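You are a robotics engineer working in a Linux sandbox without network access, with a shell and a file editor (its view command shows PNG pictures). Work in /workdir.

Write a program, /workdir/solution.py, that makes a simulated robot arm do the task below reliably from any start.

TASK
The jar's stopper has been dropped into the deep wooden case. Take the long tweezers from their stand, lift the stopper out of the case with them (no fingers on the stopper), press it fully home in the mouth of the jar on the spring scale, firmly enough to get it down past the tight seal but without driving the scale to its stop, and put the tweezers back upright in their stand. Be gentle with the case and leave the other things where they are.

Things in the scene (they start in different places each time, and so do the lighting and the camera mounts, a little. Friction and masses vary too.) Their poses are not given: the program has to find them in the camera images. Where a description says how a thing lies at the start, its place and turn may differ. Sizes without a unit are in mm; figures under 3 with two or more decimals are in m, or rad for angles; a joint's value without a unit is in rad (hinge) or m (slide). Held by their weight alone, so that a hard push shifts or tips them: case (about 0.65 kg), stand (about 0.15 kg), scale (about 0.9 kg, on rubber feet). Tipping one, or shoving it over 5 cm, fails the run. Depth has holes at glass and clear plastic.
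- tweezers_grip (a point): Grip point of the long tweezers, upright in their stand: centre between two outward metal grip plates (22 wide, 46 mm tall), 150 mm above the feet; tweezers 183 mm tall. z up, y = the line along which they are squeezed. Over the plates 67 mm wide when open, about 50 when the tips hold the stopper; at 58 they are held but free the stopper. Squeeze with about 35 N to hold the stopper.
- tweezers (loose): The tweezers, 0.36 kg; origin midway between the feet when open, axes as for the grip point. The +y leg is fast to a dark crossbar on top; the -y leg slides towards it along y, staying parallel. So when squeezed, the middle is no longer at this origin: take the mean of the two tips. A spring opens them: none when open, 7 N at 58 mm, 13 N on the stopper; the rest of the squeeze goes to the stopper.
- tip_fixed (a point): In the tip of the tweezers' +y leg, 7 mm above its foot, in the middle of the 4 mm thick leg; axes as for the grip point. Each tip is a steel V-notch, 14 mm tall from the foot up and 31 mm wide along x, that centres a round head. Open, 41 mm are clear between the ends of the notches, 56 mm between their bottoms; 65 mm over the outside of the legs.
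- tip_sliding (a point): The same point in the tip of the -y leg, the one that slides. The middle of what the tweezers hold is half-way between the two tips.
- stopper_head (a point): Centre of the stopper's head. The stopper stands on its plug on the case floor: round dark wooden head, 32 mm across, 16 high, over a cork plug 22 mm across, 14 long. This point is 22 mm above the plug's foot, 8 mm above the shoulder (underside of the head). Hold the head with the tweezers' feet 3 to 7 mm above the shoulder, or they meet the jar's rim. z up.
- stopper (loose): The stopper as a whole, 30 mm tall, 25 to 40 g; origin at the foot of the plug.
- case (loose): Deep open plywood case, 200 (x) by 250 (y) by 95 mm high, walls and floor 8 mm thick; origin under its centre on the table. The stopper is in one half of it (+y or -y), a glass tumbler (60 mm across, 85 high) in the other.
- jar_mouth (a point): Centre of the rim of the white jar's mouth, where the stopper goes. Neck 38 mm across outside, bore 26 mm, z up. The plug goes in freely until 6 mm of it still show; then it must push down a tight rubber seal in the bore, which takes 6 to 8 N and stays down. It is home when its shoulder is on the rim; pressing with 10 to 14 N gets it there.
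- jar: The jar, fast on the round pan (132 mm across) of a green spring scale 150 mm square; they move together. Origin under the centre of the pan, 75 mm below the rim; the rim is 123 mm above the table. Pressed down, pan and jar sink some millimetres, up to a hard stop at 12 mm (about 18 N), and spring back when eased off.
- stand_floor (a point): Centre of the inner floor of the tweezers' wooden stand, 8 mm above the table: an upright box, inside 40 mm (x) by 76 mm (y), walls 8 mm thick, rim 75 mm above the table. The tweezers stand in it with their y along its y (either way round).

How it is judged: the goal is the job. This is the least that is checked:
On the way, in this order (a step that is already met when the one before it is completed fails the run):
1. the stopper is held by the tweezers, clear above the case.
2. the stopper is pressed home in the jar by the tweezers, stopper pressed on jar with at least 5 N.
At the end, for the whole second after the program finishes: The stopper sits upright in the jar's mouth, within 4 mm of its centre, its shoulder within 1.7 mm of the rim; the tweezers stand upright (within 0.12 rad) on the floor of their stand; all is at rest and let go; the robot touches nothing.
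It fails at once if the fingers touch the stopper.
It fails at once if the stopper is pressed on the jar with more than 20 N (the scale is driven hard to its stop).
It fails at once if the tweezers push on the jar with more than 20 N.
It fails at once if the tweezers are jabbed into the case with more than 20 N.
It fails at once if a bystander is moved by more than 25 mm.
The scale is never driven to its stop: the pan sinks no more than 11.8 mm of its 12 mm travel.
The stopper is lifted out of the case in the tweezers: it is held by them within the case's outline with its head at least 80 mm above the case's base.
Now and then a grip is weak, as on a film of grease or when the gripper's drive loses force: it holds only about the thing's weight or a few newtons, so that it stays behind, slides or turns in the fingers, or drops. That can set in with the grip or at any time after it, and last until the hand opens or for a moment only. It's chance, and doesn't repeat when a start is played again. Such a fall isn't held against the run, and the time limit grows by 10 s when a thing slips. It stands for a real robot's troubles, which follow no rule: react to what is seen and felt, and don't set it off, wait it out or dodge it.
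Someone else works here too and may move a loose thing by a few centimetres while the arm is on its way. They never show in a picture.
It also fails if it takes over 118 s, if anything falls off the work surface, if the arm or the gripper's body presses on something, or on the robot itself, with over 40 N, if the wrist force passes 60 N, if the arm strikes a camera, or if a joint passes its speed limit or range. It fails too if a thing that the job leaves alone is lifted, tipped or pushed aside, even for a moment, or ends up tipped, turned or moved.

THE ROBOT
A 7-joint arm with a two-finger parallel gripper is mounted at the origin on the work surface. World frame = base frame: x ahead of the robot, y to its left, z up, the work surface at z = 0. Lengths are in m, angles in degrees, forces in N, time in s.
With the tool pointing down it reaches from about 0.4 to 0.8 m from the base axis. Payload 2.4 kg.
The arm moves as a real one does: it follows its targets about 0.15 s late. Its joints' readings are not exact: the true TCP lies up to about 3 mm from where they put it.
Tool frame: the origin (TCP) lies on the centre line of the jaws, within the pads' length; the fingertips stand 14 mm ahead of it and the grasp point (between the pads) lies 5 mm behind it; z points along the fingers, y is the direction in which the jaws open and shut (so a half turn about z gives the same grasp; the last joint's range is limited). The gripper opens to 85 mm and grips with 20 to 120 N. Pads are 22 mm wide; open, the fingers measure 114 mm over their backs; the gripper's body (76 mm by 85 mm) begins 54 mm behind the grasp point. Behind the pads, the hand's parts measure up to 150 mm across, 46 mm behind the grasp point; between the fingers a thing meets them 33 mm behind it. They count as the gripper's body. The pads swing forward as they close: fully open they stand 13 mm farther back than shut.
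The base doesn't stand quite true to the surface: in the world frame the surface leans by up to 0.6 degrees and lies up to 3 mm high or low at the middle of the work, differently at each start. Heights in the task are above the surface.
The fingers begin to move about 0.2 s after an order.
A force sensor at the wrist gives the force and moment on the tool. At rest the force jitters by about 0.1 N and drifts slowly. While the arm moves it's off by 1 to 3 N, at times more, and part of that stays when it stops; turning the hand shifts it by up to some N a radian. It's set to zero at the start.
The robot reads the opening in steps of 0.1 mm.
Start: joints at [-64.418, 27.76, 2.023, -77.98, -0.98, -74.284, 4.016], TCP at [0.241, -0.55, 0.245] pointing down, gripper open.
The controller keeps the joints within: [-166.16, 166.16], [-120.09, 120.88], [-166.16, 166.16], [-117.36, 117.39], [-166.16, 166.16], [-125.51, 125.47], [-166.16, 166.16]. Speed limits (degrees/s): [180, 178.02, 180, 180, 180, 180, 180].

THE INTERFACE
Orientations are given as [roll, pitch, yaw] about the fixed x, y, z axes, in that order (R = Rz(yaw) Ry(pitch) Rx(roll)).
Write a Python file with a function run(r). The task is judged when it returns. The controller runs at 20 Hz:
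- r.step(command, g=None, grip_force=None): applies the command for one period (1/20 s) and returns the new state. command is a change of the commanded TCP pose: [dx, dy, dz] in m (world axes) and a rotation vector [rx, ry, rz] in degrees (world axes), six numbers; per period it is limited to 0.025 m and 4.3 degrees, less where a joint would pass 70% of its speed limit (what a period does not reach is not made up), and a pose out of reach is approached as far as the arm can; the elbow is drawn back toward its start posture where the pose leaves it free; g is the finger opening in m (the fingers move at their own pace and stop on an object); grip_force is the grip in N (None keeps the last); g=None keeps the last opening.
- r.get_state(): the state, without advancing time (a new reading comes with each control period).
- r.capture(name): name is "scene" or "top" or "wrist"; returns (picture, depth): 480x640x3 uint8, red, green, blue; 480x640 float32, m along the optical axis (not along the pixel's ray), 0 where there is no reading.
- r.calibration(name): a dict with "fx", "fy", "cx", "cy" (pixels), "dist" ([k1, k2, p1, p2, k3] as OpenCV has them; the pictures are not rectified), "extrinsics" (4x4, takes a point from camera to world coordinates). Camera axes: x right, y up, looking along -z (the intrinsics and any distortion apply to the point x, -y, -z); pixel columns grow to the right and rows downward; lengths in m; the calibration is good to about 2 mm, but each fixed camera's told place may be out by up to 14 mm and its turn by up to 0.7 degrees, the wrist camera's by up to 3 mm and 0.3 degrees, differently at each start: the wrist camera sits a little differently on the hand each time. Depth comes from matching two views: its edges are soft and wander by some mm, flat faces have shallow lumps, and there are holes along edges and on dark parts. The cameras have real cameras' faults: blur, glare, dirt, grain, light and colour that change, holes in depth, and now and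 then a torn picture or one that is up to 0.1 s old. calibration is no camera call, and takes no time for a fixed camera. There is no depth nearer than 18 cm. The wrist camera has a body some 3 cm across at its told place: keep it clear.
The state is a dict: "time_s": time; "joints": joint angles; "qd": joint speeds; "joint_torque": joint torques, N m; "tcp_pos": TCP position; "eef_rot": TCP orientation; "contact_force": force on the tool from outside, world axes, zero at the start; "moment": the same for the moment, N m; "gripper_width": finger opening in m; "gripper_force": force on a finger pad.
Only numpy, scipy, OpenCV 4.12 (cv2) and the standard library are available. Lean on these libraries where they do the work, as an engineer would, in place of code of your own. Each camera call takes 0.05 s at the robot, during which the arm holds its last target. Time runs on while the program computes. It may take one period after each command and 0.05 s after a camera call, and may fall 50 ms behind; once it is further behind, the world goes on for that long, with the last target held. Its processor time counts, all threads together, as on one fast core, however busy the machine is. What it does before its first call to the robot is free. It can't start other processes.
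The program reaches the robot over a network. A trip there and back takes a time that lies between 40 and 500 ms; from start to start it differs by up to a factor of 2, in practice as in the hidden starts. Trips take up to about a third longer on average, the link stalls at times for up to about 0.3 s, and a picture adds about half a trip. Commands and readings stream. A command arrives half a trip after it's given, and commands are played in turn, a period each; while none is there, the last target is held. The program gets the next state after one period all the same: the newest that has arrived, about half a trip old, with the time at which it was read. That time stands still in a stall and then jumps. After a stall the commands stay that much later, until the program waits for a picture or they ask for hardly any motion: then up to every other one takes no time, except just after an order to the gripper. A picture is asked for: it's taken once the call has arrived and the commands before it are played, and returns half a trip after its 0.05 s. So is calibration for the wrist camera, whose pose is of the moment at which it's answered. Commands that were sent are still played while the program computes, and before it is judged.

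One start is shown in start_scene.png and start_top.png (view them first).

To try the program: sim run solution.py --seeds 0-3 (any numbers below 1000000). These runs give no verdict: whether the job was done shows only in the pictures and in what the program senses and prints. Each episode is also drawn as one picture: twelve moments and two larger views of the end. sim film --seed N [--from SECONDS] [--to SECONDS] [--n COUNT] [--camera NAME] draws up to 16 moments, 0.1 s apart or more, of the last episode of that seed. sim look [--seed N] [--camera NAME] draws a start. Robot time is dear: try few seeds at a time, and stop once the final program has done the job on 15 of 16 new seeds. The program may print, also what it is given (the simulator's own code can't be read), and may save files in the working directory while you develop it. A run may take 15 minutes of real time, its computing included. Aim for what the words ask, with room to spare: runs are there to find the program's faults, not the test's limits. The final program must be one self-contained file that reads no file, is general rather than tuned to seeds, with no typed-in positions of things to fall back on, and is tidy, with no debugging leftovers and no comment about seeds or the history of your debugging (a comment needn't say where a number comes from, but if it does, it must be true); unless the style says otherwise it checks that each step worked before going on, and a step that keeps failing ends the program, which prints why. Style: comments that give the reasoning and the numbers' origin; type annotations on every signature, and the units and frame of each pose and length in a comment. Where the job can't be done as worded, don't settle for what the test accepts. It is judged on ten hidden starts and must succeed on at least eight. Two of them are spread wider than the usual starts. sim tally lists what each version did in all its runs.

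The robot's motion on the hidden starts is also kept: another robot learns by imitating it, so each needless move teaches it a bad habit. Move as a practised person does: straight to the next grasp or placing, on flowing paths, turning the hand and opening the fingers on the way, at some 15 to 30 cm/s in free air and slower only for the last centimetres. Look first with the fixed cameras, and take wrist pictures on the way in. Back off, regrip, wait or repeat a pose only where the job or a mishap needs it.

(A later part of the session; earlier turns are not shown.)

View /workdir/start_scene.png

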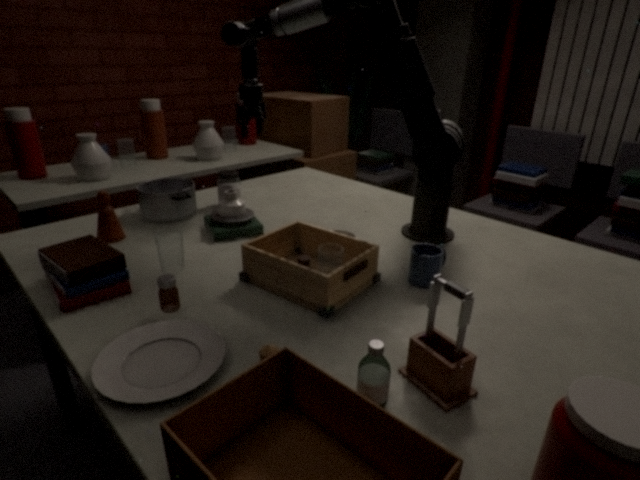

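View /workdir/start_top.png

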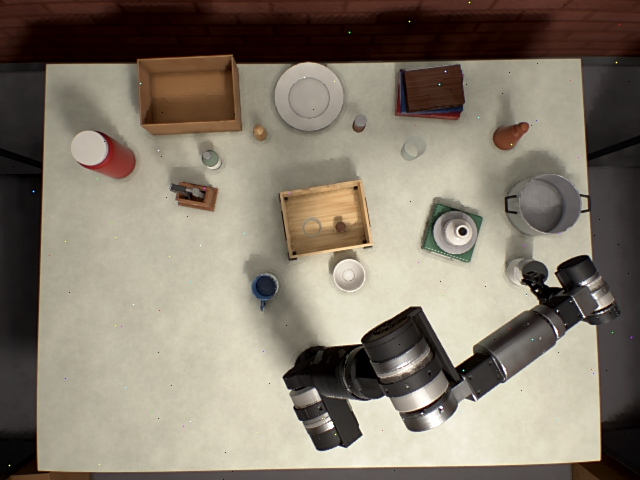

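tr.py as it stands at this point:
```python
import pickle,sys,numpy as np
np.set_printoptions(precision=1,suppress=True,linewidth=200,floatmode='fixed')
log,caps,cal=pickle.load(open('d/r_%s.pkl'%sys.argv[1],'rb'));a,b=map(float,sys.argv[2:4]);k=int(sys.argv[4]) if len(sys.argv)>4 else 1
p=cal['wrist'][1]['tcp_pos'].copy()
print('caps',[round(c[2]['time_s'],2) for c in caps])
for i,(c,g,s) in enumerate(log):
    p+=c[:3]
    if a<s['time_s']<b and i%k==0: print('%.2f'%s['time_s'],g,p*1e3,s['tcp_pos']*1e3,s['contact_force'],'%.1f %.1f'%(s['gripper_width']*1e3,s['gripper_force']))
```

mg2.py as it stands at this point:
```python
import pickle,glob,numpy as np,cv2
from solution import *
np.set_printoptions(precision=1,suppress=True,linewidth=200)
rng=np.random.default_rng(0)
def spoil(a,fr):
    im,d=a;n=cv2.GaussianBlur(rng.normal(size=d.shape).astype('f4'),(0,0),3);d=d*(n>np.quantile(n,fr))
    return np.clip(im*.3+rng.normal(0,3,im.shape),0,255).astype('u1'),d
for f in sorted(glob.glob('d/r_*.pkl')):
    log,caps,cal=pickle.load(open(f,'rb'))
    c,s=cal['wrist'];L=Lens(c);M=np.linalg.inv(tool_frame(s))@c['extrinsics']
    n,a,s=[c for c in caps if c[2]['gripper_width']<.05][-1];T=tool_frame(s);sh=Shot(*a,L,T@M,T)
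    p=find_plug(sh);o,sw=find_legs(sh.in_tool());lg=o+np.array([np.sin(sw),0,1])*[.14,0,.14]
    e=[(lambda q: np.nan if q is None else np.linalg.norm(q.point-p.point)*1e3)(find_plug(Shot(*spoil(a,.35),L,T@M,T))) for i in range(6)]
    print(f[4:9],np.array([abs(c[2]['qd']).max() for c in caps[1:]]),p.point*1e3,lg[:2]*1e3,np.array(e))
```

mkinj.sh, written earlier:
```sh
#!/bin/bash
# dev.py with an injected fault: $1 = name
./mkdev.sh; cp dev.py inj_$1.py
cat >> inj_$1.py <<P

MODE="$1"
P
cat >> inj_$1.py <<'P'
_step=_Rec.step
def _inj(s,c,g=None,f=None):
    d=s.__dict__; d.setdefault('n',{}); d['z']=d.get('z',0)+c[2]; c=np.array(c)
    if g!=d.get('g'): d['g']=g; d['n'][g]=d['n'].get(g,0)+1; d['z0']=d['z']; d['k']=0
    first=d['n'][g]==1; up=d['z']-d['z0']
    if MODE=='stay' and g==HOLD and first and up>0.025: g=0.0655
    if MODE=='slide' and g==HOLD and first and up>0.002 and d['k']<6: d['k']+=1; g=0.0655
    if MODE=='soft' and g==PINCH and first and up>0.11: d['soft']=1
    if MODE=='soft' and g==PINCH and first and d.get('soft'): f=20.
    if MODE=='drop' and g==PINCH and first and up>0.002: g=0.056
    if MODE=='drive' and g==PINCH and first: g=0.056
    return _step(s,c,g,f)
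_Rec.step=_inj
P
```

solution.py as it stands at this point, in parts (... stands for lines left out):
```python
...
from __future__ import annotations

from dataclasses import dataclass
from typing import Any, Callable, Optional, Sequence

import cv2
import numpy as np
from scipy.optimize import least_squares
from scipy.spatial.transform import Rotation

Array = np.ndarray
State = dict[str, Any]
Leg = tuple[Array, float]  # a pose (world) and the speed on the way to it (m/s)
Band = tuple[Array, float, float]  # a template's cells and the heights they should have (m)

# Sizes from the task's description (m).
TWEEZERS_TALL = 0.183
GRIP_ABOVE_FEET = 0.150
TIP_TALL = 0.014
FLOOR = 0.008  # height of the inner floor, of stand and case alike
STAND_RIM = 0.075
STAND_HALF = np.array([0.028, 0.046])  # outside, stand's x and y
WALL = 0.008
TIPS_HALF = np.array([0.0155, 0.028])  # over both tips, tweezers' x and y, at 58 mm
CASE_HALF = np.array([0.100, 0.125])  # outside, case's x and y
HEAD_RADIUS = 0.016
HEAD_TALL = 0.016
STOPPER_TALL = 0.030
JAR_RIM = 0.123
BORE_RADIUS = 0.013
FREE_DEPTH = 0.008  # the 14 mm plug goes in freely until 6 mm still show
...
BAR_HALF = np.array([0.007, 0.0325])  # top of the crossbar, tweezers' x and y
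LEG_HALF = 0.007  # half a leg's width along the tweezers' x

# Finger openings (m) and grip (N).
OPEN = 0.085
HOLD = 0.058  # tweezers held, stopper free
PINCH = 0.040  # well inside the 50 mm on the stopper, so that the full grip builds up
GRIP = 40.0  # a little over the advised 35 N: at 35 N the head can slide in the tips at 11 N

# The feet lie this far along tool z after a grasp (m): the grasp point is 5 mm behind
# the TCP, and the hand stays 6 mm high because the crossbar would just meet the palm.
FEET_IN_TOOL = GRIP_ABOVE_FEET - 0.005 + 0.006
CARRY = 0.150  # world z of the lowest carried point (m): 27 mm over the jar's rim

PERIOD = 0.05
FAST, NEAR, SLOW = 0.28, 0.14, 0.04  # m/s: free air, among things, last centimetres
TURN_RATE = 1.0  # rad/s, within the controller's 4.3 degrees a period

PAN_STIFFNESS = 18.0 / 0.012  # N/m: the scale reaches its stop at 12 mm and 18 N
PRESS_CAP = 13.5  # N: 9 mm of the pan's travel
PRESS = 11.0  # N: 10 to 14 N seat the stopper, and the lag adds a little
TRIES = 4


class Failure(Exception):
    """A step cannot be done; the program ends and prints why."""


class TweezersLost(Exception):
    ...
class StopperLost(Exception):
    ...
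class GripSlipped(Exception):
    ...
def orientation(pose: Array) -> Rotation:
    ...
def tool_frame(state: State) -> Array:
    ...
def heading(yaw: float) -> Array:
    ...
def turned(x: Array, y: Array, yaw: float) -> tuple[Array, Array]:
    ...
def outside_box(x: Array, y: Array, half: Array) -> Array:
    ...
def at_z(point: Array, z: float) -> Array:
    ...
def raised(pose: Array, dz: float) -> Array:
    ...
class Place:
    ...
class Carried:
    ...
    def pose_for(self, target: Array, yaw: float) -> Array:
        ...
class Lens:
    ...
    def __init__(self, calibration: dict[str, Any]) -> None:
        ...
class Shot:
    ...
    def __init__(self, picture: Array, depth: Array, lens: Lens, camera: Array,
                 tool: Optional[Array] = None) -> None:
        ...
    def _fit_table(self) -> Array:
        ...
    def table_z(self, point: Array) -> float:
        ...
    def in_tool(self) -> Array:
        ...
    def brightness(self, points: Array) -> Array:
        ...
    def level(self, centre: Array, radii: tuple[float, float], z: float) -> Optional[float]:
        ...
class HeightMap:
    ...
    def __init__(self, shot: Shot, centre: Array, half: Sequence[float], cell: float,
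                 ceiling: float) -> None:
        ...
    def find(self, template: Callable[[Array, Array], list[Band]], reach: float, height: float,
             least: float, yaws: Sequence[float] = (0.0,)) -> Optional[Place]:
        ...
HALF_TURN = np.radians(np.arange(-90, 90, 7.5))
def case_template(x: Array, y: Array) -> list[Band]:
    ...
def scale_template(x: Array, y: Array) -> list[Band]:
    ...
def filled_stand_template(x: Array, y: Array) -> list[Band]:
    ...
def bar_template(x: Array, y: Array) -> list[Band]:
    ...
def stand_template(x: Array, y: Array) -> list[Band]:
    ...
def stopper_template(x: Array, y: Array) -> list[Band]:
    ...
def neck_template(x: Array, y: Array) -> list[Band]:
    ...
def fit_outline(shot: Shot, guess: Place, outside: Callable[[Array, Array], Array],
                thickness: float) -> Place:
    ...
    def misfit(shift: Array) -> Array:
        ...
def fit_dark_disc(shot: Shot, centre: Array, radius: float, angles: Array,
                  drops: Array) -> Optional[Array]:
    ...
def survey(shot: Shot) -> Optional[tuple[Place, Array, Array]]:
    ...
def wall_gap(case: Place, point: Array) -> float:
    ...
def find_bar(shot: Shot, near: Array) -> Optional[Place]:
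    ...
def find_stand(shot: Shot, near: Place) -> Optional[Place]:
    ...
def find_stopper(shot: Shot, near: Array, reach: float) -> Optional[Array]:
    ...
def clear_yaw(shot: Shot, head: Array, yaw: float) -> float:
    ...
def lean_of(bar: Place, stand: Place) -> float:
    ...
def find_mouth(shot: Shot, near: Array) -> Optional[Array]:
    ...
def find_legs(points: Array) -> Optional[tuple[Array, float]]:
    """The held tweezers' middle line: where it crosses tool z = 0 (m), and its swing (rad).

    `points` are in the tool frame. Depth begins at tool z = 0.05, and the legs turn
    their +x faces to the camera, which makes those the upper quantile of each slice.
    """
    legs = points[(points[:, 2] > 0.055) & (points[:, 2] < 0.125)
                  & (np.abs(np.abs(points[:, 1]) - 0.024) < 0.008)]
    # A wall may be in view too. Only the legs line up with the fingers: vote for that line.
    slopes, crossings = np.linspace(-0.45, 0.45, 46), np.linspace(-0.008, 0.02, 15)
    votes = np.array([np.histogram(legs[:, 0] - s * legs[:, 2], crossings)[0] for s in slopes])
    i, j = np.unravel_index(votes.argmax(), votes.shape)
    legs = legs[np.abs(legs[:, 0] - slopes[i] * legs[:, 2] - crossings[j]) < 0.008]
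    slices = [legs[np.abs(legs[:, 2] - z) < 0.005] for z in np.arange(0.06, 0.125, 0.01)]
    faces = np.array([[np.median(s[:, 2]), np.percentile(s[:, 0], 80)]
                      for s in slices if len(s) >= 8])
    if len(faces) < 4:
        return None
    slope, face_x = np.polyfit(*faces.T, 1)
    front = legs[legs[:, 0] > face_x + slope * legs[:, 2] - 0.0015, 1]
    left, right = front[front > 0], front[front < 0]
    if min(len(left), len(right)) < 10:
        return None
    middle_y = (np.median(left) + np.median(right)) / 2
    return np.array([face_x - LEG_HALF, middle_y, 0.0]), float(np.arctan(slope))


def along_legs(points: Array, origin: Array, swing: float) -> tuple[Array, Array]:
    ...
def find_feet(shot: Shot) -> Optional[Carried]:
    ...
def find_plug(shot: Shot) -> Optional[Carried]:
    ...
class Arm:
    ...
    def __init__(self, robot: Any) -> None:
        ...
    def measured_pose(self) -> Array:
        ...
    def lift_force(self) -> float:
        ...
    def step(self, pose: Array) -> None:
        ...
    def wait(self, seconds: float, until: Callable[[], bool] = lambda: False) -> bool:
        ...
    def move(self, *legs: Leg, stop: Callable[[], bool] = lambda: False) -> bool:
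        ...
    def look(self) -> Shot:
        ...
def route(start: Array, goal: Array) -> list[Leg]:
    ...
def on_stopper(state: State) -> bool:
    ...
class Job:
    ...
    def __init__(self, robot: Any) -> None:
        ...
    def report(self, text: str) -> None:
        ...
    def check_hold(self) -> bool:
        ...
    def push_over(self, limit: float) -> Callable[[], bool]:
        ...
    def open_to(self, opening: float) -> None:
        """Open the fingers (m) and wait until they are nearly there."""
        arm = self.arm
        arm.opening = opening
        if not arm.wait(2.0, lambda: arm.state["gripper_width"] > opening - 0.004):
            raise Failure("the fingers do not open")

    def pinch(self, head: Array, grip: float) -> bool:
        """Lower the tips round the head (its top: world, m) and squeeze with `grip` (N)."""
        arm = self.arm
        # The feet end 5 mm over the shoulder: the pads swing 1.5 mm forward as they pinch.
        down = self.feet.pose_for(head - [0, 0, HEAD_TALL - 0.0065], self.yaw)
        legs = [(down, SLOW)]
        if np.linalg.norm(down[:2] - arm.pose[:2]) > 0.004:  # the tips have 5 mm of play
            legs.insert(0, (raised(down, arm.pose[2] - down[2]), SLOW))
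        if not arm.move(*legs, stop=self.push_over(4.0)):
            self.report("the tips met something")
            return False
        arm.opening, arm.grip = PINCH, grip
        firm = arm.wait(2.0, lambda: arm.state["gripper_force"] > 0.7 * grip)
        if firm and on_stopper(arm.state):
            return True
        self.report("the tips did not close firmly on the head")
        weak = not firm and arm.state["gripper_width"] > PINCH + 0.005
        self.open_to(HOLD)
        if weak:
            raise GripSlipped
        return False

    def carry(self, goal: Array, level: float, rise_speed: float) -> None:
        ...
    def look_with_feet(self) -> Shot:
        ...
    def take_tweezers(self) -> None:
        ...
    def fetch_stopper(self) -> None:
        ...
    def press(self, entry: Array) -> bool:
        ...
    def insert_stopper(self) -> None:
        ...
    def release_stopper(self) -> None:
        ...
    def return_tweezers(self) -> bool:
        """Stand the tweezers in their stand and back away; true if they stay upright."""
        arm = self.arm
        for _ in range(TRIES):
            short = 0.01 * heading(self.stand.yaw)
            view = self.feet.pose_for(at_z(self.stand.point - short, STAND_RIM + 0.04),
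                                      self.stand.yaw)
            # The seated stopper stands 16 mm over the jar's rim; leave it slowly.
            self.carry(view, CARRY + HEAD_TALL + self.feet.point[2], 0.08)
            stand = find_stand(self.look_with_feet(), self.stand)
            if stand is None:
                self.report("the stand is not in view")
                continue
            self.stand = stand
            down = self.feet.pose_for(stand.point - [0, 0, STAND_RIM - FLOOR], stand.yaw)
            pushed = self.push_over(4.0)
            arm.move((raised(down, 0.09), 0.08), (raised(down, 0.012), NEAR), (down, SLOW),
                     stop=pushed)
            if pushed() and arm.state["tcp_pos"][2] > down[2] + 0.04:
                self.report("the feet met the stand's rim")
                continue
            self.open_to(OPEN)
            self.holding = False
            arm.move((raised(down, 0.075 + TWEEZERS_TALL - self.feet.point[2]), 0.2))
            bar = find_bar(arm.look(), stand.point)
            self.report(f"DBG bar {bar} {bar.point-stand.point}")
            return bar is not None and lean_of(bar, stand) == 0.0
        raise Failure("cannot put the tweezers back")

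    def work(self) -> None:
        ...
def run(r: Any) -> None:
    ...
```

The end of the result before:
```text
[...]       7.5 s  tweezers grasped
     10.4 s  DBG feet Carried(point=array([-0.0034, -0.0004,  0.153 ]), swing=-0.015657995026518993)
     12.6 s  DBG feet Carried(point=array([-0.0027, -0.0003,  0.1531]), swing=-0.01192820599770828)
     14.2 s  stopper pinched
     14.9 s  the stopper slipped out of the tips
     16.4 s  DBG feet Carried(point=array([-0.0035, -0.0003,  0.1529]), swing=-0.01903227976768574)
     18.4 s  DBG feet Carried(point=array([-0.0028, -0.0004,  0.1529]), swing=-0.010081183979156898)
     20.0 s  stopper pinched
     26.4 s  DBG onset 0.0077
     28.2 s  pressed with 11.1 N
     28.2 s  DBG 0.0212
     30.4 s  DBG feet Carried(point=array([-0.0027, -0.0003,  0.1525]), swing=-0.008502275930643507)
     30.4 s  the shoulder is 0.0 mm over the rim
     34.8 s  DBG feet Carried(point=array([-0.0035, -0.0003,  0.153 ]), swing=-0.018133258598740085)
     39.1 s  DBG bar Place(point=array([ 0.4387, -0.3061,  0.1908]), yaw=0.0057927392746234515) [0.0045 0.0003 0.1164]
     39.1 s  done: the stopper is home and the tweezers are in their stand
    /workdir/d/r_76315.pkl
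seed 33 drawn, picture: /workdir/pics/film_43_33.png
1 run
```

```bash
cd /workdir; python3 tr.py 87303 26.5 32.5 4; python3 - <<'E'
s=open('solution.py').read()
def rep(a,b):
    global s
    assert s.count(a)==1,a
    s=s.replace(a,b)
rep("slope, face_x = np.polyfit(*faces.T, 1)","slope, face_x = siegelslopes(faces[:, 1], faces[:, 0])  # a slice with holes is an outlier")
rep("import Rotation\n","import Rotation\nfrom scipy.stats import siegelslopes\n")
rep("if len(faces) < 4:","if len(faces) < 5:")
open('solution.py','w').write(s)
s=open('mkinj.sh').read()
rep("    return _step(s,c,g,f)\n",'''    def tilt(deg,arm,gg):
        st=s.r.get_state(); R=Rotation.from_euler('xyz',st['eef_rot'],degrees=True); ax=R.apply([0,1,0]); ax[2]=0
        v=np.cross(ax*np.radians(deg),[0,0,arm])
        for i in range(20): _step(s,np.r_[v,ax*deg]/20,gg,f)
    if MODE=='lean' and g==OPEN and d['n'][g]==2 and not d.get('done'):
        d['done']=1; tilt(13,.14,HOLD)
        for i in range(15): _step(s,np.zeros(6),OPEN,f)
        tilt(-13,.14,OPEN)
    if MODE.startswith('swing') and g==HOLD and first:
        a=float(MODE[5:])
        if not d.get('a'): d['a']=1; tilt(a,0,OPEN)
        if up>0.13 and d['a']==1: d['a']=2; tilt(-a,0,HOLD)
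    st=_step(s,c,g,f)
    if MODE=='early' and g==PINCH and first:
        if st['tcp_pos'][2]>.31 and abs(c[0])+abs(c[1])>.005: d['air']=1
        if d.get('air') and st['tcp_pos'][2]<.3 and st['contact_force'][2]>0.5: st=dict(st,contact_force=st['contact_force']+[0,0,7.5])
    return st
''')
open('mkinj.sh','w').write(s)
E
python3 mg2.py | cut -d']' -f4- | tr '\n' ' '
i=34; for m in early lean swing9 swing-5 drive; do ./mkinj.sh $m; sim run inj_$m.py --seeds $i > o_$m.log; i=$((i+1)); echo == $m; grep -vE "DBG (head)|printed" o_$m.log| cut -c1-200; done
```

```text
caps [0.69, 3.77, 5.57, 10.64, 12.49, 17.66, 19.55, 24.38, 33.17, 37.69, 41.84]
26.57 0.04 [576.3 320.9 290.1] [576.5 320.6 298.2] [-1.3  0.2 -3.9] 47.7 41.8
26.77 0.04 [576.3 320.9 286.7] [576.4 320.5 294.7] [-1.2  0.3 -3.7] 47.7 41.8
26.98 0.04 [576.3 320.9 285.9] [576.5 320.5 292.3] [-1.5 -0.1  0.0] 47.7 42.0
27.16 0.04 [576.3 320.9 285.6] [576.6 320.5 290.0] [-1.6  0.1  2.4] 47.7 42.2
27.38 0.04 [576.3 320.9 283.2] [576.5 320.5 287.3] [-1.5 -0.1  2.4] 47.7 42.2
27.57 0.04 [576.3 320.9 282.4] [576.5 320.6 287.0] [-1.5 -0.3  2.7] 47.7 42.2
27.78 0.04 [576.3 320.9 281.7] [576.5 320.6 285.1] [-1.2 -0.3  3.3] 47.7 42.2
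27.98 0.04 [576.3 320.9 279.9] [576.5 320.6 283.7] [-0.9  0.0  4.0] 47.7 42.2
28.18 0.04 [576.3 320.9 279.9] [576.5 320.6 283.4] [-1.4  0.0  4.7] 47.7 42.3
28.38 0.04 [576.3 320.9 279.8] [576.5 320.7 281.7] [-1.4  0.3  5.6] 47.7 43.2
28.57 0.04 [576.3 320.9 278.2] [576.5 320.7 281.1] [-1.2  0.3  5.3] 47.7 44.5
28.76 0.04 [576.3 320.9 278.2] [576.5 320.7 281.1] [-1.4  0.4  5.3] 47.7 44.5
28.94 0.04 [576.3 320.9 277.8] [576.5 320.7 280.0] [-1.3  0.3  5.8] 47.7 45.3
29.18 0.04 [576.3 320.9 276.8] [576.5 320.6 279.5] [-1.1  0.1  5.6] 47.7 45.9
29.38 0.04 [576.3 320.9 276.8] [576.6 320.6 279.3] [-1.3 -0.0  5.8] 47.7 45.9
29.56 0.04 [576.3 320.9 276.3] [576.5 320.7 278.4] [-1.2 -0.1  5.9] 47.7 46.1
29.74 0.04 [576.3 320.9 275.3] [576.5 320.7 278.1] [-1.1  0.2  5.4] 47.7 46.1
29.94 0.04 [576.3 320.9 275.2] [576.5 320.6 278.0] [-1.4  0.2  5.5] 47.7 46.0
30.18 0.04 [576.3 320.9 274.4] [576.5 320.7 276.9] [-1.1  0.4  5.5] 47.7 46.1
30.38 0.04 [576.3 320.9 274.2] [576.6 320.6 276.7] [-1.2  0.1  5.9] 47.7 46.1
30.57 0.04 [576.3 320.9 274.2] [576.6 320.6 276.2] [-1.4 -0.0  6.4] 47.7 46.1
30.78 0.04 [576.3 320.9 273.9] [576.6 320.6 275.8] [-1.4  0.1  6.9] 47.7 46.2
30.93 0.04 [576.3 320.9 273.9] [576.6 320.6 275.8] [-1.4  0.1  6.9] 47.7 46.2
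31.18 0.04 [576.3 320.9 274.1] [576.6 320.6 275.6] [-1.5  0.1  7.1] 47.7 46.2
31.38 0.04 [576.3 320.9 277.7] [576.6 320.6 275.5] [-1.5  0.2  7.2] 47.7 46.2
31.57 0.04 [576.3 320.9 282.5] [576.6 320.6 275.5] [-1.5  0.3  7.3] 47.7 46.2
31.78 0.058 [576.3 320.9 283.1] [576.5 320.6 276.1] [-0.9  0.9  6.1] 47.7 46.2
31.98 0.058 [576.3 320.9 283.1] [576.5 320.5 279.8] [-0.0  2.0  0.9] 47.7 45.8
32.17 0.058 [576.3 320.9 283.1] [576.0 320.3 281.7] [-0.0  0.9 -2.0] 47.7 45.6
32.38 0.058 [576.3 320.9 283.1] [575.5 320.5 282.6] [-0.9  0.2 -3.8] 57.9 6.9
 [0.  0.5 0.2 0.4 0.5 0.3]  [0.5 1.  0.7 1.1 1.  1.2]  [0.9 0.2 0.1 0.4 0.5 0.7]  [0.1 0.4 0.2 0.4 0.7 0.3]  [0.3 0.2 0.7 0.5 0.6 0.1]  [0.7 0.4 0.7 0.2 0.5 0.7]  [1.  0.3 0.4 0.1 0.1 0.8]  [0.3 0.3 0.1 0.4 0.4 0.5]  [0.3 0.  0.2 0.3 0.3 0.4]  [0.4 0.5 3.9 1.6 2.  0.4]  [0.3 0.1 0.3 0.7 0.2 0.3]  [0.2 1.2 0.7 0.7 0.1 0.9]  [0.2 0.3 0.5 0.3 0.2 0.4]  [0.1 0.3 0.2 0.3 0.3 0.3]  [0.2 0.3 0.  0.1 0.6 0.2]  [0.3 0.3 0.3 0.2 0.8 0.3]  [0.4 0.3 0.3 0.1 0.1 0.1]  [0.1 0.3 0.2 0.2 0.1 0.5]  [0.6 1.2 0.4 0.4 1.1 0.8]  [0.2 0.3 0.4 0.1 0.4 0.3]  [0.7 0.5 0.4 0.1 0.1 0.3]  [0.1 0.8 0.3 0.2 0.4 0.6]  [0.2 0.2 0.1 1.  0.7 0.3]  [0.2 0.6 0.6 0.9 0.7 0.9]  [2.  0.5 0.9 0.4 1.4 1.3]  [0.2 0.1 0.2 0.2 0.3 0.6]  [0.6 0.3 0.1 0.1 0.4 0.3] == early
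seed 34: ran (37.81 s, 1.02 s of it while the program computed)
  peaks (forces smoothed over 0.04 s; joint_speed as a share of its limit): {'wrist_N': 10.61, 'joint_speed': 0.22}
      8.9 s  tweezers grasped
     12.2 s  DBG feet Carried(point=array([-0.0009, -0.0013,  0.1531]), swing=0.01154871673185579)
     14.2 s  DBG feet Carried(point=array([-0.0015, -0.0011,  0.1528]), swing=0.002258221555392457)
     15.9 s  stopper pinched
     19.1 s  DBG plug Carried(point=array([-0.002 , -0.0008,  0.1738]), swing=-0.007144998806325529) mouth [ 0.5097 -0.331   0.1203]
     21.5 s  DBG onset 0.0076
     21.6 s  pressed with 12.3 N
     21.6 s  DBG 0.0109
     23.6 s  DBG feet Carried(point=array([-0.0017, -0.0012,  0.1528]), swing=-0.0031822573171807742)
     23.6 s  the shoulder is 2.3 mm over the rim
     25.2 s  DBG onset 0.0106
     26.0 s  pressed with 11.3 N
     26.0 s  DBG 0.0201
     27.9 s  DBG feet Carried(point=array([-0.0018, -0.0012,  0.153 ]), swing=-0.004877394193862777)
     27.9 s  the shoulder is 0.4 mm over the rim
     32.3 s  DBG feet Carried(point=array([-0.0016, -0.0011,  0.153 ]), swing=-0.004642206832526829)
     36.3 s  DBG bar Place(point=array([0.5858, 0.3384, 0.1893]), yaw=0.31463749434067234) [0.001  0.0004 0.1172]
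     36.3 s  done: the stopper is home and the tweezers are in their stand
    /workdir/d/r_97374.pkl
seed 34 drawn, picture: /workdir/pics/film_44_34.png
1 run
== lean
seed 35: ran (53.98 s, 1.43 s of it while the program computed)
  peaks (forces smoothed over 0.04 s; joint_speed as a share of its limit): {'wrist_N': 13.04, 'joint_speed': 0.21}; upsets: ['scale was moved 22 mm at 20.6 s']
      9.3 s  tweezers grasped
     12.4 s  DBG feet Carried(point=array([-0.0018, -0.0001,  0.1535]), swing=-0.006739523285176146)
     14.4 s  DBG feet Carried(point=array([-0.0012, -0.    ,  0.1537]), swing=0.0038726679430643256)
     16.1 s  stopper pinched
     19.5 s  DBG plug Carried(point=array([-0.0021,  0.0004,  0.1744]), swing=0.004586513796733891) mouth [ 0.5747 -0.2942  0.1202]
     21.4 s  the plug missed the bore (load from -0 mm down)
     23.0 s  DBG plug Carried(point=array([-0.0022,  0.    ,  0.1745]), swing=-0.004785064672313376) mouth [ 0.5784 -0.3146  0.12  ]
     25.4 s  DBG onset 0.0077
     27.0 s  pressed with 11.1 N
     27.0 s  DBG 0.0216
     28.9 s  DBG feet Carried(point=array([-0.0018, -0.0002,  0.1533]), swing=-0.006715657563006186)
     28.9 s  the shoulder is 0.4 mm over the rim
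     33.5 s  DBG feet Carried(point=array([-0.0022, -0.0001,  0.1536]), swing=-0.012289751770774222)
     39.7 s  DBG bar Place(point=array([0.3569, 0.3721, 0.1905]), yaw=0.2961107931906367) [-0.0319 -0.0118  0.1154]
     39.7 s  the tweezers do not stand upright
     44.6 s  tweezers grasped
     48.3 s  DBG feet Carried(point=array([ 0.0016, -0.0004,  0.1533]), swing=0.01642738476609805)
     52.4 s  DBG bar Place(point=array([0.3888, 0.3821, 0.1916]), yaw=0.30791787672106724) [ 0.0017 -0.0004  0.1167]
     52.4 s  done: the stopper is home and the tweezers are in their stand
    /workdir/d/r_48659.pkl
seed 35 drawn, picture: /workdir/pics/film_45_35.png
1 run
== swing9
seed 36: ran (52.14 s, 1.34 s of it while the program computed)
  peaks (forces smoothed over 0.04 s; joint_speed as a share of its limit): {'wrist_N': 12.86, 'joint_speed': 0.23}
      8.4 s  tweezers grasped
     12.3 s  DBG feet Carried(point=array([-0.0251,  0.0009,  0.1505]), swing=-0.1586414072804846)
     12.3 s  the grasp on the tweezers is bad; taking them anew
     15.0 s  DBG feet Carried(point=array([-0.0256,  0.001 ,  0.1504]), swing=-0.1646776188329451)
     19.2 s  DBG bar Place(point=array([ 0.3988, -0.4208,  0.1935]), yaw=0.2863417222661525) [0.0011 0.0005 0.1166]
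     24.3 s  tweezers grasped
     27.2 s  DBG feet Carried(point=array([-0.0018,  0.0006,  0.1527]), swing=0.006180487243965844)
     29.2 s  DBG feet Carried(point=array([-0.0012,  0.0008,  0.1527]), swing=0.010182664853283884)
     30.8 s  stopper pinched
     34.9 s  DBG plug Carried(point=array([-0.0007,  0.0008,  0.1735]), swing=0.002391546359260307) mouth [0.5432 0.4269 0.1237]
     37.6 s  DBG onset 0.0077
     39.1 s  pressed with 11.0 N
     39.1 s  DBG 0.0215
     41.2 s  DBG feet Carried(point=array([-0.0017,  0.0009,  0.1526]), swing=0.004244188918516097)
     41.2 s  the shoulder is 0.2 mm over the rim
     46.3 s  DBG feet Carried(point=array([-0.0019,  0.0006,  0.1527]), swing=0.0009833937548551447)
     50.6 s  DBG bar Place(point=array([ 0.4013, -0.4203,  0.1938]), yaw=0.2751178995159264) [0.0022 0.0012 0.1157]
     50.6 s  done: the stopper is home and the tweezers are in their stand
    /workdir/d/r_45240.pkl
seed 36 drawn, picture: /workdir/pics/film_46_36.png
1 run
== swing-5
seed 37: ran (33.45 s, 1.05 s of it while the program computed)
  peaks (forces smoothed over 0.04 s; joint_speed as a share of its limit): {'wrist_N': 13.48, 'joint_speed': 0.18}
      7.7 s  tweezers grasped
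     11.8 s  DBG feet Carried(point=array([ 0.0125, -0.0005,  0.1528]), swing=0.09306998911790906)
     13.6 s  DBG feet Carried(point=array([ 0.0124, -0.0005,  0.1527]), swing=0.09004756526209509)
     15.1 s  stopper pinched
     18.3 s  DBG plug Carried(point=array([0.0137, 0.0004, 0.1732]), swing=0.09107965726886724) mouth [0.4849 0.318  0.1185]
     20.6 s  DBG onset 0.0082
     21.8 s  pressed with 11.1 N
     21.8 s  DBG 0.0218
     23.5 s  DBG feet Carried(point=array([ 0.0125, -0.0006,  0.153 ]), swing=0.09232504039365699)
     23.5 s  the shoulder is -0.2 mm over the rim
     27.9 s  DBG feet Carried(point=array([ 0.0132, -0.0006,  0.1527]), swing=0.10589745408799918)
     31.9 s  DBG bar Place(point=array([ 0.5113, -0.334 ,  0.1916]), yaw=-0.38134671605095305) [0.0019 0.0013 0.1164]
     31.9 s  done: the stopper is home and the tweezers are in their stand
    /workdir/d/r_48082.pkl
seed 37 drawn, picture: /workdir/pics/film_47_37.png
1 run
== drive
seed 38: ran (61.53 s, 1.58 s of it while the program computed)
  peaks (forces smoothed over 0.04 s; joint_speed as a share of its limit): {'wrist_N': 11.5, 'joint_speed': 0.28}; upsets: ['scale was moved 34 mm at 42.1 s']
      8.9 s  tweezers grasped
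     12.5 s  DBG feet Carried(point=array([-0.0001,  0.0011,  0.1532]), swing=-0.00077244111686407)
     14.3 s  DBG feet Carried(point=array([0.0004, 0.0009, 0.153 ]), swing=0.0023516011137731433)
     17.1 s  the tips did not close firmly on the head
     17.3 s  the grasp on the tweezers is bad; taking them anew
     22.3 s  DBG feet Carried(point=array([-0.0005,  0.0011,  0.1532]), swing=-0.0072806017900410745)
     26.3 s  DBG bar Place(point=array([0.4004, 0.36  , 0.1899]), yaw=-0.028858842578576266) [0.001  0.0019 0.1168]
     31.0 s  tweezers grasped
     34.4 s  DBG feet Carried(point=array([0.0001, 0.0007, 0.1528]), swing=0.007814060157919526)
     36.3 s  DBG feet Carried(point=array([-0.0007,  0.0008,  0.1525]), swing=-0.004696414236732395)
     37.9 s  stopper pinched
     41.0 s  DBG plug Carried(point=array([-0.0014,  0.0011,  0.173 ]), swing=-0.003330233665621021) mouth [ 0.5236 -0.4471  0.1285]
     43.3 s  the plug missed the bore (load from 12 mm down)
     44.8 s  DBG plug Carried(point=array([0.0002, 0.0007, 0.173 ]), swing=0.010459730000150824) mouth [ 0.5283 -0.4792  0.1284]
     47.2 s  DBG onset 0.0072
     49.0 s  pressed with 11.0 N
     49.0 s  DBG 0.0226
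     50.9 s  DBG feet Carried(point=array([-0.0006,  0.0008,  0.1528]), swing=-0.001097762608613566)
     50.9 s  the shoulder is 0.7 mm over the rim
     56.0 s  DBG feet Carried(point=array([-0.0005,  0.0007,  0.1529]), swing=-0.0001793031598342353)
     60.0 s  DBG bar Place(point=array([0.4002, 0.3601, 0.1899]), yaw=-0.050196145161735095) [-0.0002  0.0014  0.1162]
     60.0 s  done: the stopper is home and the tweezers are in their stand
    /workdir/d/r_79295.pkl
seed 38 drawn, picture: /workdir/pics/film_48_38.png
1 run
```

```bash
cd /workdir; python3 - <<'E'
s=open('solution.py').read()
def rep(a,b,n=1):
    global s
    assert s.count(a)==n,a
    s=s.replace(a,b)
s=''.join(l for l in s.splitlines(True) if 'DBG' not in l)
rep("arm.wait(2.0,","arm.wait(FINGER_TIME,",3)
rep("PERIOD = 0.05\n","PERIOD = 0.05  # s\nFINGER_TIME = 3.0  # s: ample for the fingers' travel over the slowest link\n")
rep('''            arm.move((raised(down, 0.09), 0.08), (raised(down, 0.012), NEAR), (down, SLOW),
                     stop=pushed)
''','''            # Pass the rim, 67 mm over the floor, slowly: a touch there is felt 0.5 s late.
            arm.move((raised(down, 0.09), 0.08), (raised(down, 0.07), NEAR),
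                     (raised(down, 0.052), SLOW), (raised(down, 0.012), NEAR), (down, SLOW),
                     stop=pushed)
''')
rep("PRESS_CAP = 13.5  # N: 9 mm of the pan's travel\nPRESS = 11.0  # N: 10 to 14 N seat the stopper, and the lag adds a little\nTRIES = 4",
"PRESS = 11.0  # N: 10 to 14 N seat the stopper, and the lag adds about one\nPRESS_CAP = 13.5  # N: 9 mm of the pan's travel\nTRIES = 4  # at a step before giving up")
rep("GRIP = 40.0  # a little over the advised 35 N: at 35 N the head can slide in the tips at 11 N","GRIP = 40.0  # a little over the advised 35 N, as the head can slide in the tips when pressed")
open('solution.py','w').write(s)
E
awk 'length>100{print FILENAME": "FNR}' solution.py; python3 -m pyflakes solution.py 2>&1|head; sed -n '1,80p;465,800p' solution.py
```

```text
solution.py: 251
solution.py: 359
solution.py: 577
"""Fetch the stopper from the case with the tweezers and press it home in the jar.

The top camera gives rough places. Each fine move is then aimed from one wrist
picture that shows both the target and what the hand carries, so that the errors
of the camera's mount and of the joint readings cancel.

Conventions: lengths in m, angles in rad, forces in N, times in s. "World" is the
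robot's base frame. "Tool" is the TCP frame (z along the fingers, y across the
jaws). A "height" is measured from the table as the same picture shows it. A
"pose" is [x, y, z, yaw, pitch] of the TCP in the world; at pitch 0 the tool
points straight down.
"""
from __future__ import annotations

from dataclasses import dataclass
from typing import Any, Callable, Optional, Sequence

import cv2
import numpy as np
from scipy.optimize import least_squares
from scipy.spatial.transform import Rotation
from scipy.stats import siegelslopes

Array = np.ndarray
State = dict[str, Any]
Leg = tuple[Array, float]  # a pose (world) and the speed on the way to it (m/s)
Band = tuple[Array, float, float]  # a template's cells and the heights they should have (m)

# Sizes from the task's description (m).
TWEEZERS_TALL = 0.183
GRIP_ABOVE_FEET = 0.150
TIP_TALL = 0.014
FLOOR = 0.008  # height of the inner floor, of stand and case alike
STAND_RIM = 0.075
STAND_HALF = np.array([0.028, 0.046])  # outside, stand's x and y
WALL = 0.008
TIPS_HALF = np.array([0.0155, 0.028])  # over both tips, tweezers' x and y, at 58 mm
CASE_HALF = np.array([0.100, 0.125])  # outside, case's x and y
HEAD_RADIUS = 0.016
HEAD_TALL = 0.016
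STOPPER_TALL = 0.030
JAR_RIM = 0.123
BORE_RADIUS = 0.013
FREE_DEPTH = 0.008  # the 14 mm plug goes in freely until 6 mm still show
# Sizes measured in wrist depth pictures (m).
BAR_HALF = np.array([0.007, 0.0325])  # top of the crossbar, tweezers' x and y
LEG_HALF = 0.007  # half a leg's width along the tweezers' x

# Finger openings (m) and grip (N).
OPEN = 0.085
HOLD = 0.058  # tweezers held, stopper free
PINCH = 0.040  # well inside the 50 mm on the stopper, so that the full grip builds up
GRIP = 40.0  # a little over the advised 35 N, as the head can slide in the tips when pressed

# The feet lie this far along tool z after a grasp (m): the grasp point is 5 mm behind
# the TCP, and the hand stays 6 mm high because the crossbar would just meet the palm.
FEET_IN_TOOL = GRIP_ABOVE_FEET - 0.005 + 0.006
CARRY = 0.150  # world z of the lowest carried point (m): 27 mm over the jar's rim

PERIOD = 0.05  # s
FINGER_TIME = 3.0  # s: ample for the fingers' travel over the slowest link
FAST, NEAR, SLOW = 0.28, 0.14, 0.04  # m/s: free air, among things, last centimetres
TURN_RATE = 1.0  # rad/s, within the controller's 4.3 degrees a period

PAN_STIFFNESS = 18.0 / 0.012  # N/m: the scale reaches its stop at 12 mm and 18 N
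PRESS = 11.0  # N: 10 to 14 N seat the stopper, and the lag adds about one
PRESS_CAP = 13.5  # N: 9 mm of the pan's travel
TRIES = 4  # at a step before giving up


class Failure(Exception):
    """A step cannot be done; the program ends and prints why."""


class TweezersLost(Exception):
    """The tweezers are no longer between the fingers."""


class StopperLost(Exception):
    """The stopper is no longer between the tips."""
    i, j = np.unravel_index(votes.argmax(), votes.shape)
    legs = legs[np.abs(legs[:, 0] - slopes[i] * legs[:, 2] - crossings[j]) < 0.008]
    slices = [legs[np.abs(legs[:, 2] - z) < 0.005] for z in np.arange(0.06, 0.125, 0.01)]
    faces = np.array([[np.median(s[:, 2]), np.percentile(s[:, 0], 80)]
                      for s in slices if len(s) >= 8])
    if len(faces) < 5:
        return None
    slope, face_x = siegelslopes(faces[:, 1], faces[:, 0])  # a slice with holes is an outlier
    front = legs[legs[:, 0] > face_x + slope * legs[:, 2] - 0.0015, 1]
    left, right = front[front > 0], front[front < 0]
    if min(len(left), len(right)) < 10:
        return None
    middle_y = (np.median(left) + np.median(right)) / 2
    return np.array([face_x - LEG_HALF, middle_y, 0.0]), float(np.arctan(slope))


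def along_legs(points: Array, origin: Array, swing: float) -> tuple[Array, Array]:
    """Tool points (m) in axes that run down the legs, and that direction in the tool."""
    axes = Rotation.from_euler("y", swing).as_matrix()
    return (points - origin) @ axes, axes[:, 2]


def find_feet(shot: Shot) -> Optional[Carried]:
    """The point midway between the feet of the held, empty tweezers."""
    points = shot.in_tool()
    legs = find_legs(points)
    if legs is None:
        return None
    local, down = along_legs(points, *legs)
    # The V-notches reach in from the legs to 16 mm from the middle.
    notch = local[(np.abs(local[:, 0]) < 0.016) & (np.abs(np.abs(local[:, 1]) - 0.019) < 0.003)
                  & (local[:, 2] > 0.11), 2]
    if len(notch) < 30:
        return None
    # Soft edges only add points below the notches' tops, hence the low quantile.
    notch = notch[notch < np.percentile(notch, 5) + TIP_TALL]
    return Carried(legs[0] + down * (np.percentile(notch, 20) + TIP_TALL), legs[1])


def find_plug(shot: Shot) -> Optional[Carried]:
    """The foot of the plug of the stopper that the tips hold."""
    points = shot.in_tool()
    legs = find_legs(points)
    if legs is None:
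        return None
    local, down = along_legs(points, *legs)
    head = local[(np.hypot(local[:, 0], local[:, 1]) < 0.012) & (local[:, 2] > 0.11), 2]
    if len(head) < 40:
        return None
    rotation, origin = shot.tool[:3, :3], shot.tool[:3, 3]
    top = origin + rotation @ (legs[0] + down * np.median(head))
    # The tips leave two arcs of the head in view. On the camera's side the outline is
    # the head's lower edge, on the far side its upper edge.
    arc = np.arctan2(rotation[1, 0], rotation[0, 0]) + np.radians(np.linspace(-38, 38, 20))
    edge = fit_dark_disc(shot, top, HEAD_RADIUS, np.r_[arc, arc + np.pi],
                         np.repeat([HEAD_TALL, 0.0], len(arc)))
    if edge is not None and np.linalg.norm(edge - top) < 0.0025:
        top = edge
    return Carried((top - origin) @ rotation + down * STOPPER_TALL, legs[1])


# ---------------------------------------------------------------- moving

class Arm:
    """Smooth motion and wrist pictures over the robot's step interface."""

    def __init__(self, robot: Any) -> None:
        self.robot = robot
        self.opening, self.grip = OPEN, GRIP  # m, N
        calibration = robot.calibration("wrist")
        self.state: State = robot.get_state()
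        self.lens = Lens(calibration)
        self.mount = np.linalg.inv(tool_frame(self.state)) @ calibration["extrinsics"]
        self.pose = self.measured_pose()  # the pose last commanded

    def measured_pose(self) -> Array:
        """The newest reported pose."""
        _, pitch, yaw = np.radians(self.state["eef_rot"])
        return np.r_[self.state["tcp_pos"], yaw, pitch]

    def lift_force(self) -> float:
        """Force on the tool along world z (N)."""
        return float(self.state["contact_force"][2])

    def step(self, pose: Array) -> None:
        """Command a pose for one period."""
        turn = (orientation(pose) * orientation(self.pose).inv()).as_rotvec(degrees=True)
        self.state = self.robot.step(np.r_[pose[:3] - self.pose[:3], turn], self.opening,
                                     self.grip)
        self.pose = pose.copy()

    def wait(self, seconds: float, until: Callable[[], bool] = lambda: False) -> bool:
        """Hold the pose; true as soon as `until` is."""
        for _ in range(round(seconds / PERIOD)):
            self.step(self.pose)
            if until():
                return True
        return False

    def move(self, *legs: Leg, stop: Callable[[], bool] = lambda: False) -> bool:
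        """Flow through the legs' poses; false if `stop` cut the move short.

        Averaging the even-paced path over 0.45 s ramps the speed and rounds the corners.
        """
        path = [self.pose]
        for pose, speed in legs:
            gap = pose - path[-1]
            seconds = max(np.linalg.norm(gap[:3]) / speed, np.linalg.norm(gap[3:]) / TURN_RATE)
            path.extend(np.linspace(path[-1], pose, int(seconds / PERIOD) + 2)[1:])
        window = np.hanning(11)[1:-1]
        padded = np.pad(path[1:], ((0, len(window) - 1), (0, 0)), mode="edge")
        padded = np.r_[[self.pose] * (len(window) - 1), padded]
        for pose in np.transpose([np.convolve(c, window / window.sum(), "valid") for c in padded.T]):
            self.step(pose)
            if stop():
                return False
        return True

    def look(self) -> Shot:
        """A wrist picture with the arm at rest."""
        self.wait(0.25)  # the arm follows 0.15 s late, and a picture may be 0.1 s old
        for _ in range(TRIES):
            picture, depth = self.robot.capture("wrist")
            self.state = self.robot.get_state()
            if np.abs(self.state["qd"]).max() < 3.0:  # degrees/s; about 0.3 is noise
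                break
        # The controller drops what a period cannot reach; the arm itself settles within 2 mm.
        if np.linalg.norm(self.state["tcp_pos"] - self.pose[:3]) > 0.005:
            self.pose = self.measured_pose()
        tool = tool_frame(self.state)
        return Shot(picture, depth, self.lens, tool @ self.mount, tool)


def route(start: Array, goal: Array) -> list[Leg]:
    """Legs from one pose to another: straight, but bent out where that nears the base."""
    line = np.linspace(start, goal, 21)
    radii = np.hypot(line[:, 0], line[:, 1])
    via = line[radii.argmin()].copy()
    if radii.min() > min(0.38, radii[0] - 0.01, radii[-1] - 0.01):
        return [(goal, FAST)]
    via[:2] *= 0.42 / radii.min()  # the arm reaches down from about 0.4 m
    return [(via, FAST), (goal, FAST)]


# ---------------------------------------------------------------- the job

def on_stopper(state: State) -> bool:
    """Whether the opening is that of tweezers pinching the head: about 50 mm."""
    return 0.045 < state["gripper_width"] < 0.053


class Job:
    """The job's steps, with the latest known places of the things (world, m)."""

    def __init__(self, robot: Any) -> None:
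        self.arm = Arm(robot)
        calibration = robot.calibration("top")
        lens = Lens(calibration)
        for _ in range(TRIES):
            places = survey(Shot(*robot.capture("top"), lens, calibration["extrinsics"]))
            if places is not None:
                break
        else:
            raise Failure("the top camera does not show tweezers, case and scale")
        self.stand, self.stopper, self.mouth = places
        self.yaw = self.stand.yaw  # the stopper is round, so the hand need not turn for it
        self.feet = Carried(np.array([0.0, 0.0, FEET_IN_TOOL]))
        self.holding = False  # the tweezers are in the fingers
        self.inserted = False  # the plug has reached the seal
        self.seated = False  # the stopper has been seen home

    def report(self, text: str) -> None:
        """Print a line with the robot's time."""
        print(f"{self.arm.state['time_s']:5.1f} s  {text}")

    def check_hold(self) -> bool:
        """Raise if tweezers or stopper have gone; otherwise false, to serve as a `stop`."""
        state = self.arm.state
        if state["gripper_force"] < 0.5:  # even at 58 mm their spring loads the pads with 7 N
            raise TweezersLost
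        if self.arm.opening == PINCH and not on_stopper(state):
            raise StopperLost
        return False

    def push_over(self, limit: float) -> Callable[[], bool]:
        """A `stop` for descents: the upward force has grown by `limit` (N) from now."""
        rest = self.arm.lift_force()
        return lambda: self.arm.lift_force() - rest > limit

    def open_to(self, opening: float) -> None:
        """Open the fingers (m) and wait until they are nearly there."""
        arm = self.arm
        arm.opening = opening
        if not arm.wait(FINGER_TIME, lambda: arm.state["gripper_width"] > opening - 0.004):
            raise Failure("the fingers do not open")

    def pinch(self, head: Array, grip: float) -> bool:
        """Lower the tips round the head (its top: world, m) and squeeze with `grip` (N)."""
        arm = self.arm
        # The feet end 5 mm over the shoulder: the pads swing 1.5 mm forward as they pinch.
        down = self.feet.pose_for(head - [0, 0, HEAD_TALL - 0.0065], self.yaw)
        legs = [(down, SLOW)]
        if np.linalg.norm(down[:2] - arm.pose[:2]) > 0.004:  # the tips have 5 mm of play
            legs.insert(0, (raised(down, arm.pose[2] - down[2]), SLOW))
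        if not arm.move(*legs, stop=self.push_over(4.0)):
            self.report("the tips met something")
            return False
        arm.opening, arm.grip = PINCH, grip
        firm = arm.wait(FINGER_TIME, lambda: arm.state["gripper_force"] > 0.7 * grip)
        if firm and on_stopper(arm.state):
            return True
        self.report("the tips did not close firmly on the head")
        weak = not firm and arm.state["gripper_width"] > PINCH + 0.005
        self.open_to(HOLD)
        if weak:
            raise GripSlipped
        return False

    def carry(self, goal: Array, level: float, rise_speed: float) -> None:
        """Lift the TCP straight to world z `level` (m), flow across and down to a pose."""
        pose = self.arm.pose
        top = raised(pose, max(level - pose[2], 0.0))
        over = raised(goal, max(level - goal[2], 0.0))
        self.arm.move((top, rise_speed), *route(top, over), (goal, NEAR), stop=self.check_hold)

    def look_with_feet(self) -> Shot:
        """A wrist picture, from which also the tweezers' seat in the fingers is renewed."""
        shot = self.arm.look()
        self.check_hold()
        self.feet = find_feet(shot) or self.feet
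        return shot

    def take_tweezers(self) -> None:
        """Grasp the tweezers by their plates."""
        arm = self.arm
        for _ in range(TRIES):
            # From 75 mm over the crossbar the camera is past its 18 cm of blind range.
            view = np.r_[self.stand.point[:2], FLOOR + TWEEZERS_TALL + 0.075, self.stand.yaw, 0.0]
            clear = raised(arm.pose, max(view[2] - 0.03 - arm.pose[2], 0.0))
            arm.move((clear, NEAR), *route(clear, view))
            shot = arm.look()
            bar = find_bar(shot, self.stand.point)
            stand = None if bar is None else find_stand(shot, bar)
            if stand is None:
                self.report("no tweezers seen in the stand")
                continue
            grasp = np.r_[bar.point, bar.yaw, lean_of(bar, stand)]
            up = np.r_[orientation(grasp).apply([0, 0, -1]), 0, 0]
            # Look again with the fingertips 12 mm over the crossbar, the last place where
            # a moved stand does no harm. Only the stand is far enough away for depth.
            hover = grasp + 0.013 * up
            grasp -= (TWEEZERS_TALL - FEET_IN_TOOL) * up
            arm.move((hover, NEAR))
            again = find_stand(arm.look(), stand)
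            self.stand = again or stand
            if again is None or np.linalg.norm(again.point - stand.point) > 0.006:
                self.report("the stand is no longer where it was")
                continue
            if not arm.move((grasp, 0.08), stop=self.push_over(6.0)):
                self.report("the fingers met something over the plates")
                continue
            arm.opening, arm.grip = HOLD, GRIP
            if arm.wait(FINGER_TIME, lambda: arm.state["gripper_width"] < HOLD + 0.002
                        and arm.state["gripper_force"] > 3.0):
                self.feet = Carried(np.array([0.0, 0.0, FEET_IN_TOOL]))
                self.yaw, self.holding = bar.yaw, True
                self.report("tweezers grasped")
                return
            self.report("the fingers did not close on the plates")
            self.open_to(OPEN)
        raise Failure("cannot grasp the tweezers")

    def fetch_stopper(self) -> None:
        """Pinch the stopper's head between the tips."""
        arm = self.arm
        for attempt in range(TRIES):
            # Stopping short leaves the stopper in view ahead of the tips.
            short = (0.015 + 0.02 * attempt) * heading(self.yaw)
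            view = self.feet.pose_for(at_z(self.stopper - short, CARRY), self.yaw)
            self.carry(view, view[2], 0.2)
            shot = self.look_with_feet()
            # Beyond this the pads have lost half the plates, or the press would fold the grip.
            if self.feet.point[2] > FEET_IN_TOOL + 0.015 or abs(self.feet.swing) > 0.12:
                raise GripSlipped
            head = find_stopper(shot, self.stopper, 0.16)
            if head is None:
                self.report("no upright stopper seen")
                continue
            self.stopper, self.yaw = head, clear_yaw(shot, head, self.yaw)
            # Be over the head before the feet pass the 95 mm rim; look again 12 mm above it.
            arm.move((self.feet.pose_for(at_z(head, 0.115), self.yaw), NEAR),
                     (self.feet.pose_for(head + [0, 0, 0.012], self.yaw), NEAR),
                     stop=self.check_hold)
            head = find_stopper(self.look_with_feet(), head, 0.05)
            if head is None:
                self.report("the stopper is no longer under the tips")
                continue
            self.stopper = head
            if self.pinch(head, GRIP):
                self.report("stopper pinched")
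                return
        raise Failure("cannot pinch the stopper")

    def press(self, entry: Array) -> bool:
        """Press the stopper down and ease off again; false if the plug is not in the bore.

        `entry` is the pose with the plug's foot level with the rim. Readings are some
        0.5 s behind the commands, so the command never leads the reading by more than
        the scale's spring can take up within PRESS_CAP, however late the link is.
        """
        arm = self.arm
        rest = arm.lift_force()
        # The load must begin where the seal is: the rim comes 8 mm sooner, all else later.
        latest = (STOPPER_TALL - HEAD_TALL if self.inserted else FREE_DEPTH) + 0.004
        met_seal = False
        for _ in range(round(10.0 / PERIOD)):
            self.check_hold()
            force, z = arm.lift_force() - rest, arm.state["tcp_pos"][2]
            if z > entry[2] + 0.002:  # still in free air: follow the sensor's offset
                rest += 0.3 * force
            if not met_seal:
                onset = entry[2] - z - max(force, 0.0) / PAN_STIFFNESS
                met_seal = force > 3.0
                if onset > latest or met_seal and onset < FREE_DEPTH / 2:
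                    self.report(f"the plug missed the bore (load from {onset * 1e3:.0f} mm down)")
                    return False
            self.inserted |= met_seal
            if force > PRESS:
                self.report(f"pressed with {force:.1f} N")
                # Let the pan come back up before the tips let go, or it would toss the stopper.
                arm.move((raised(arm.pose, z + force / PAN_STIFFNESS - arm.pose[2]), SLOW))
                return True
            lowest = z - (PRESS_CAP - force) / PAN_STIFFNESS
            arm.step(raised(arm.pose, float(np.clip(lowest - arm.pose[2], -0.001, 0.0))))
        self.report("the force did not build up")
        return met_seal
```

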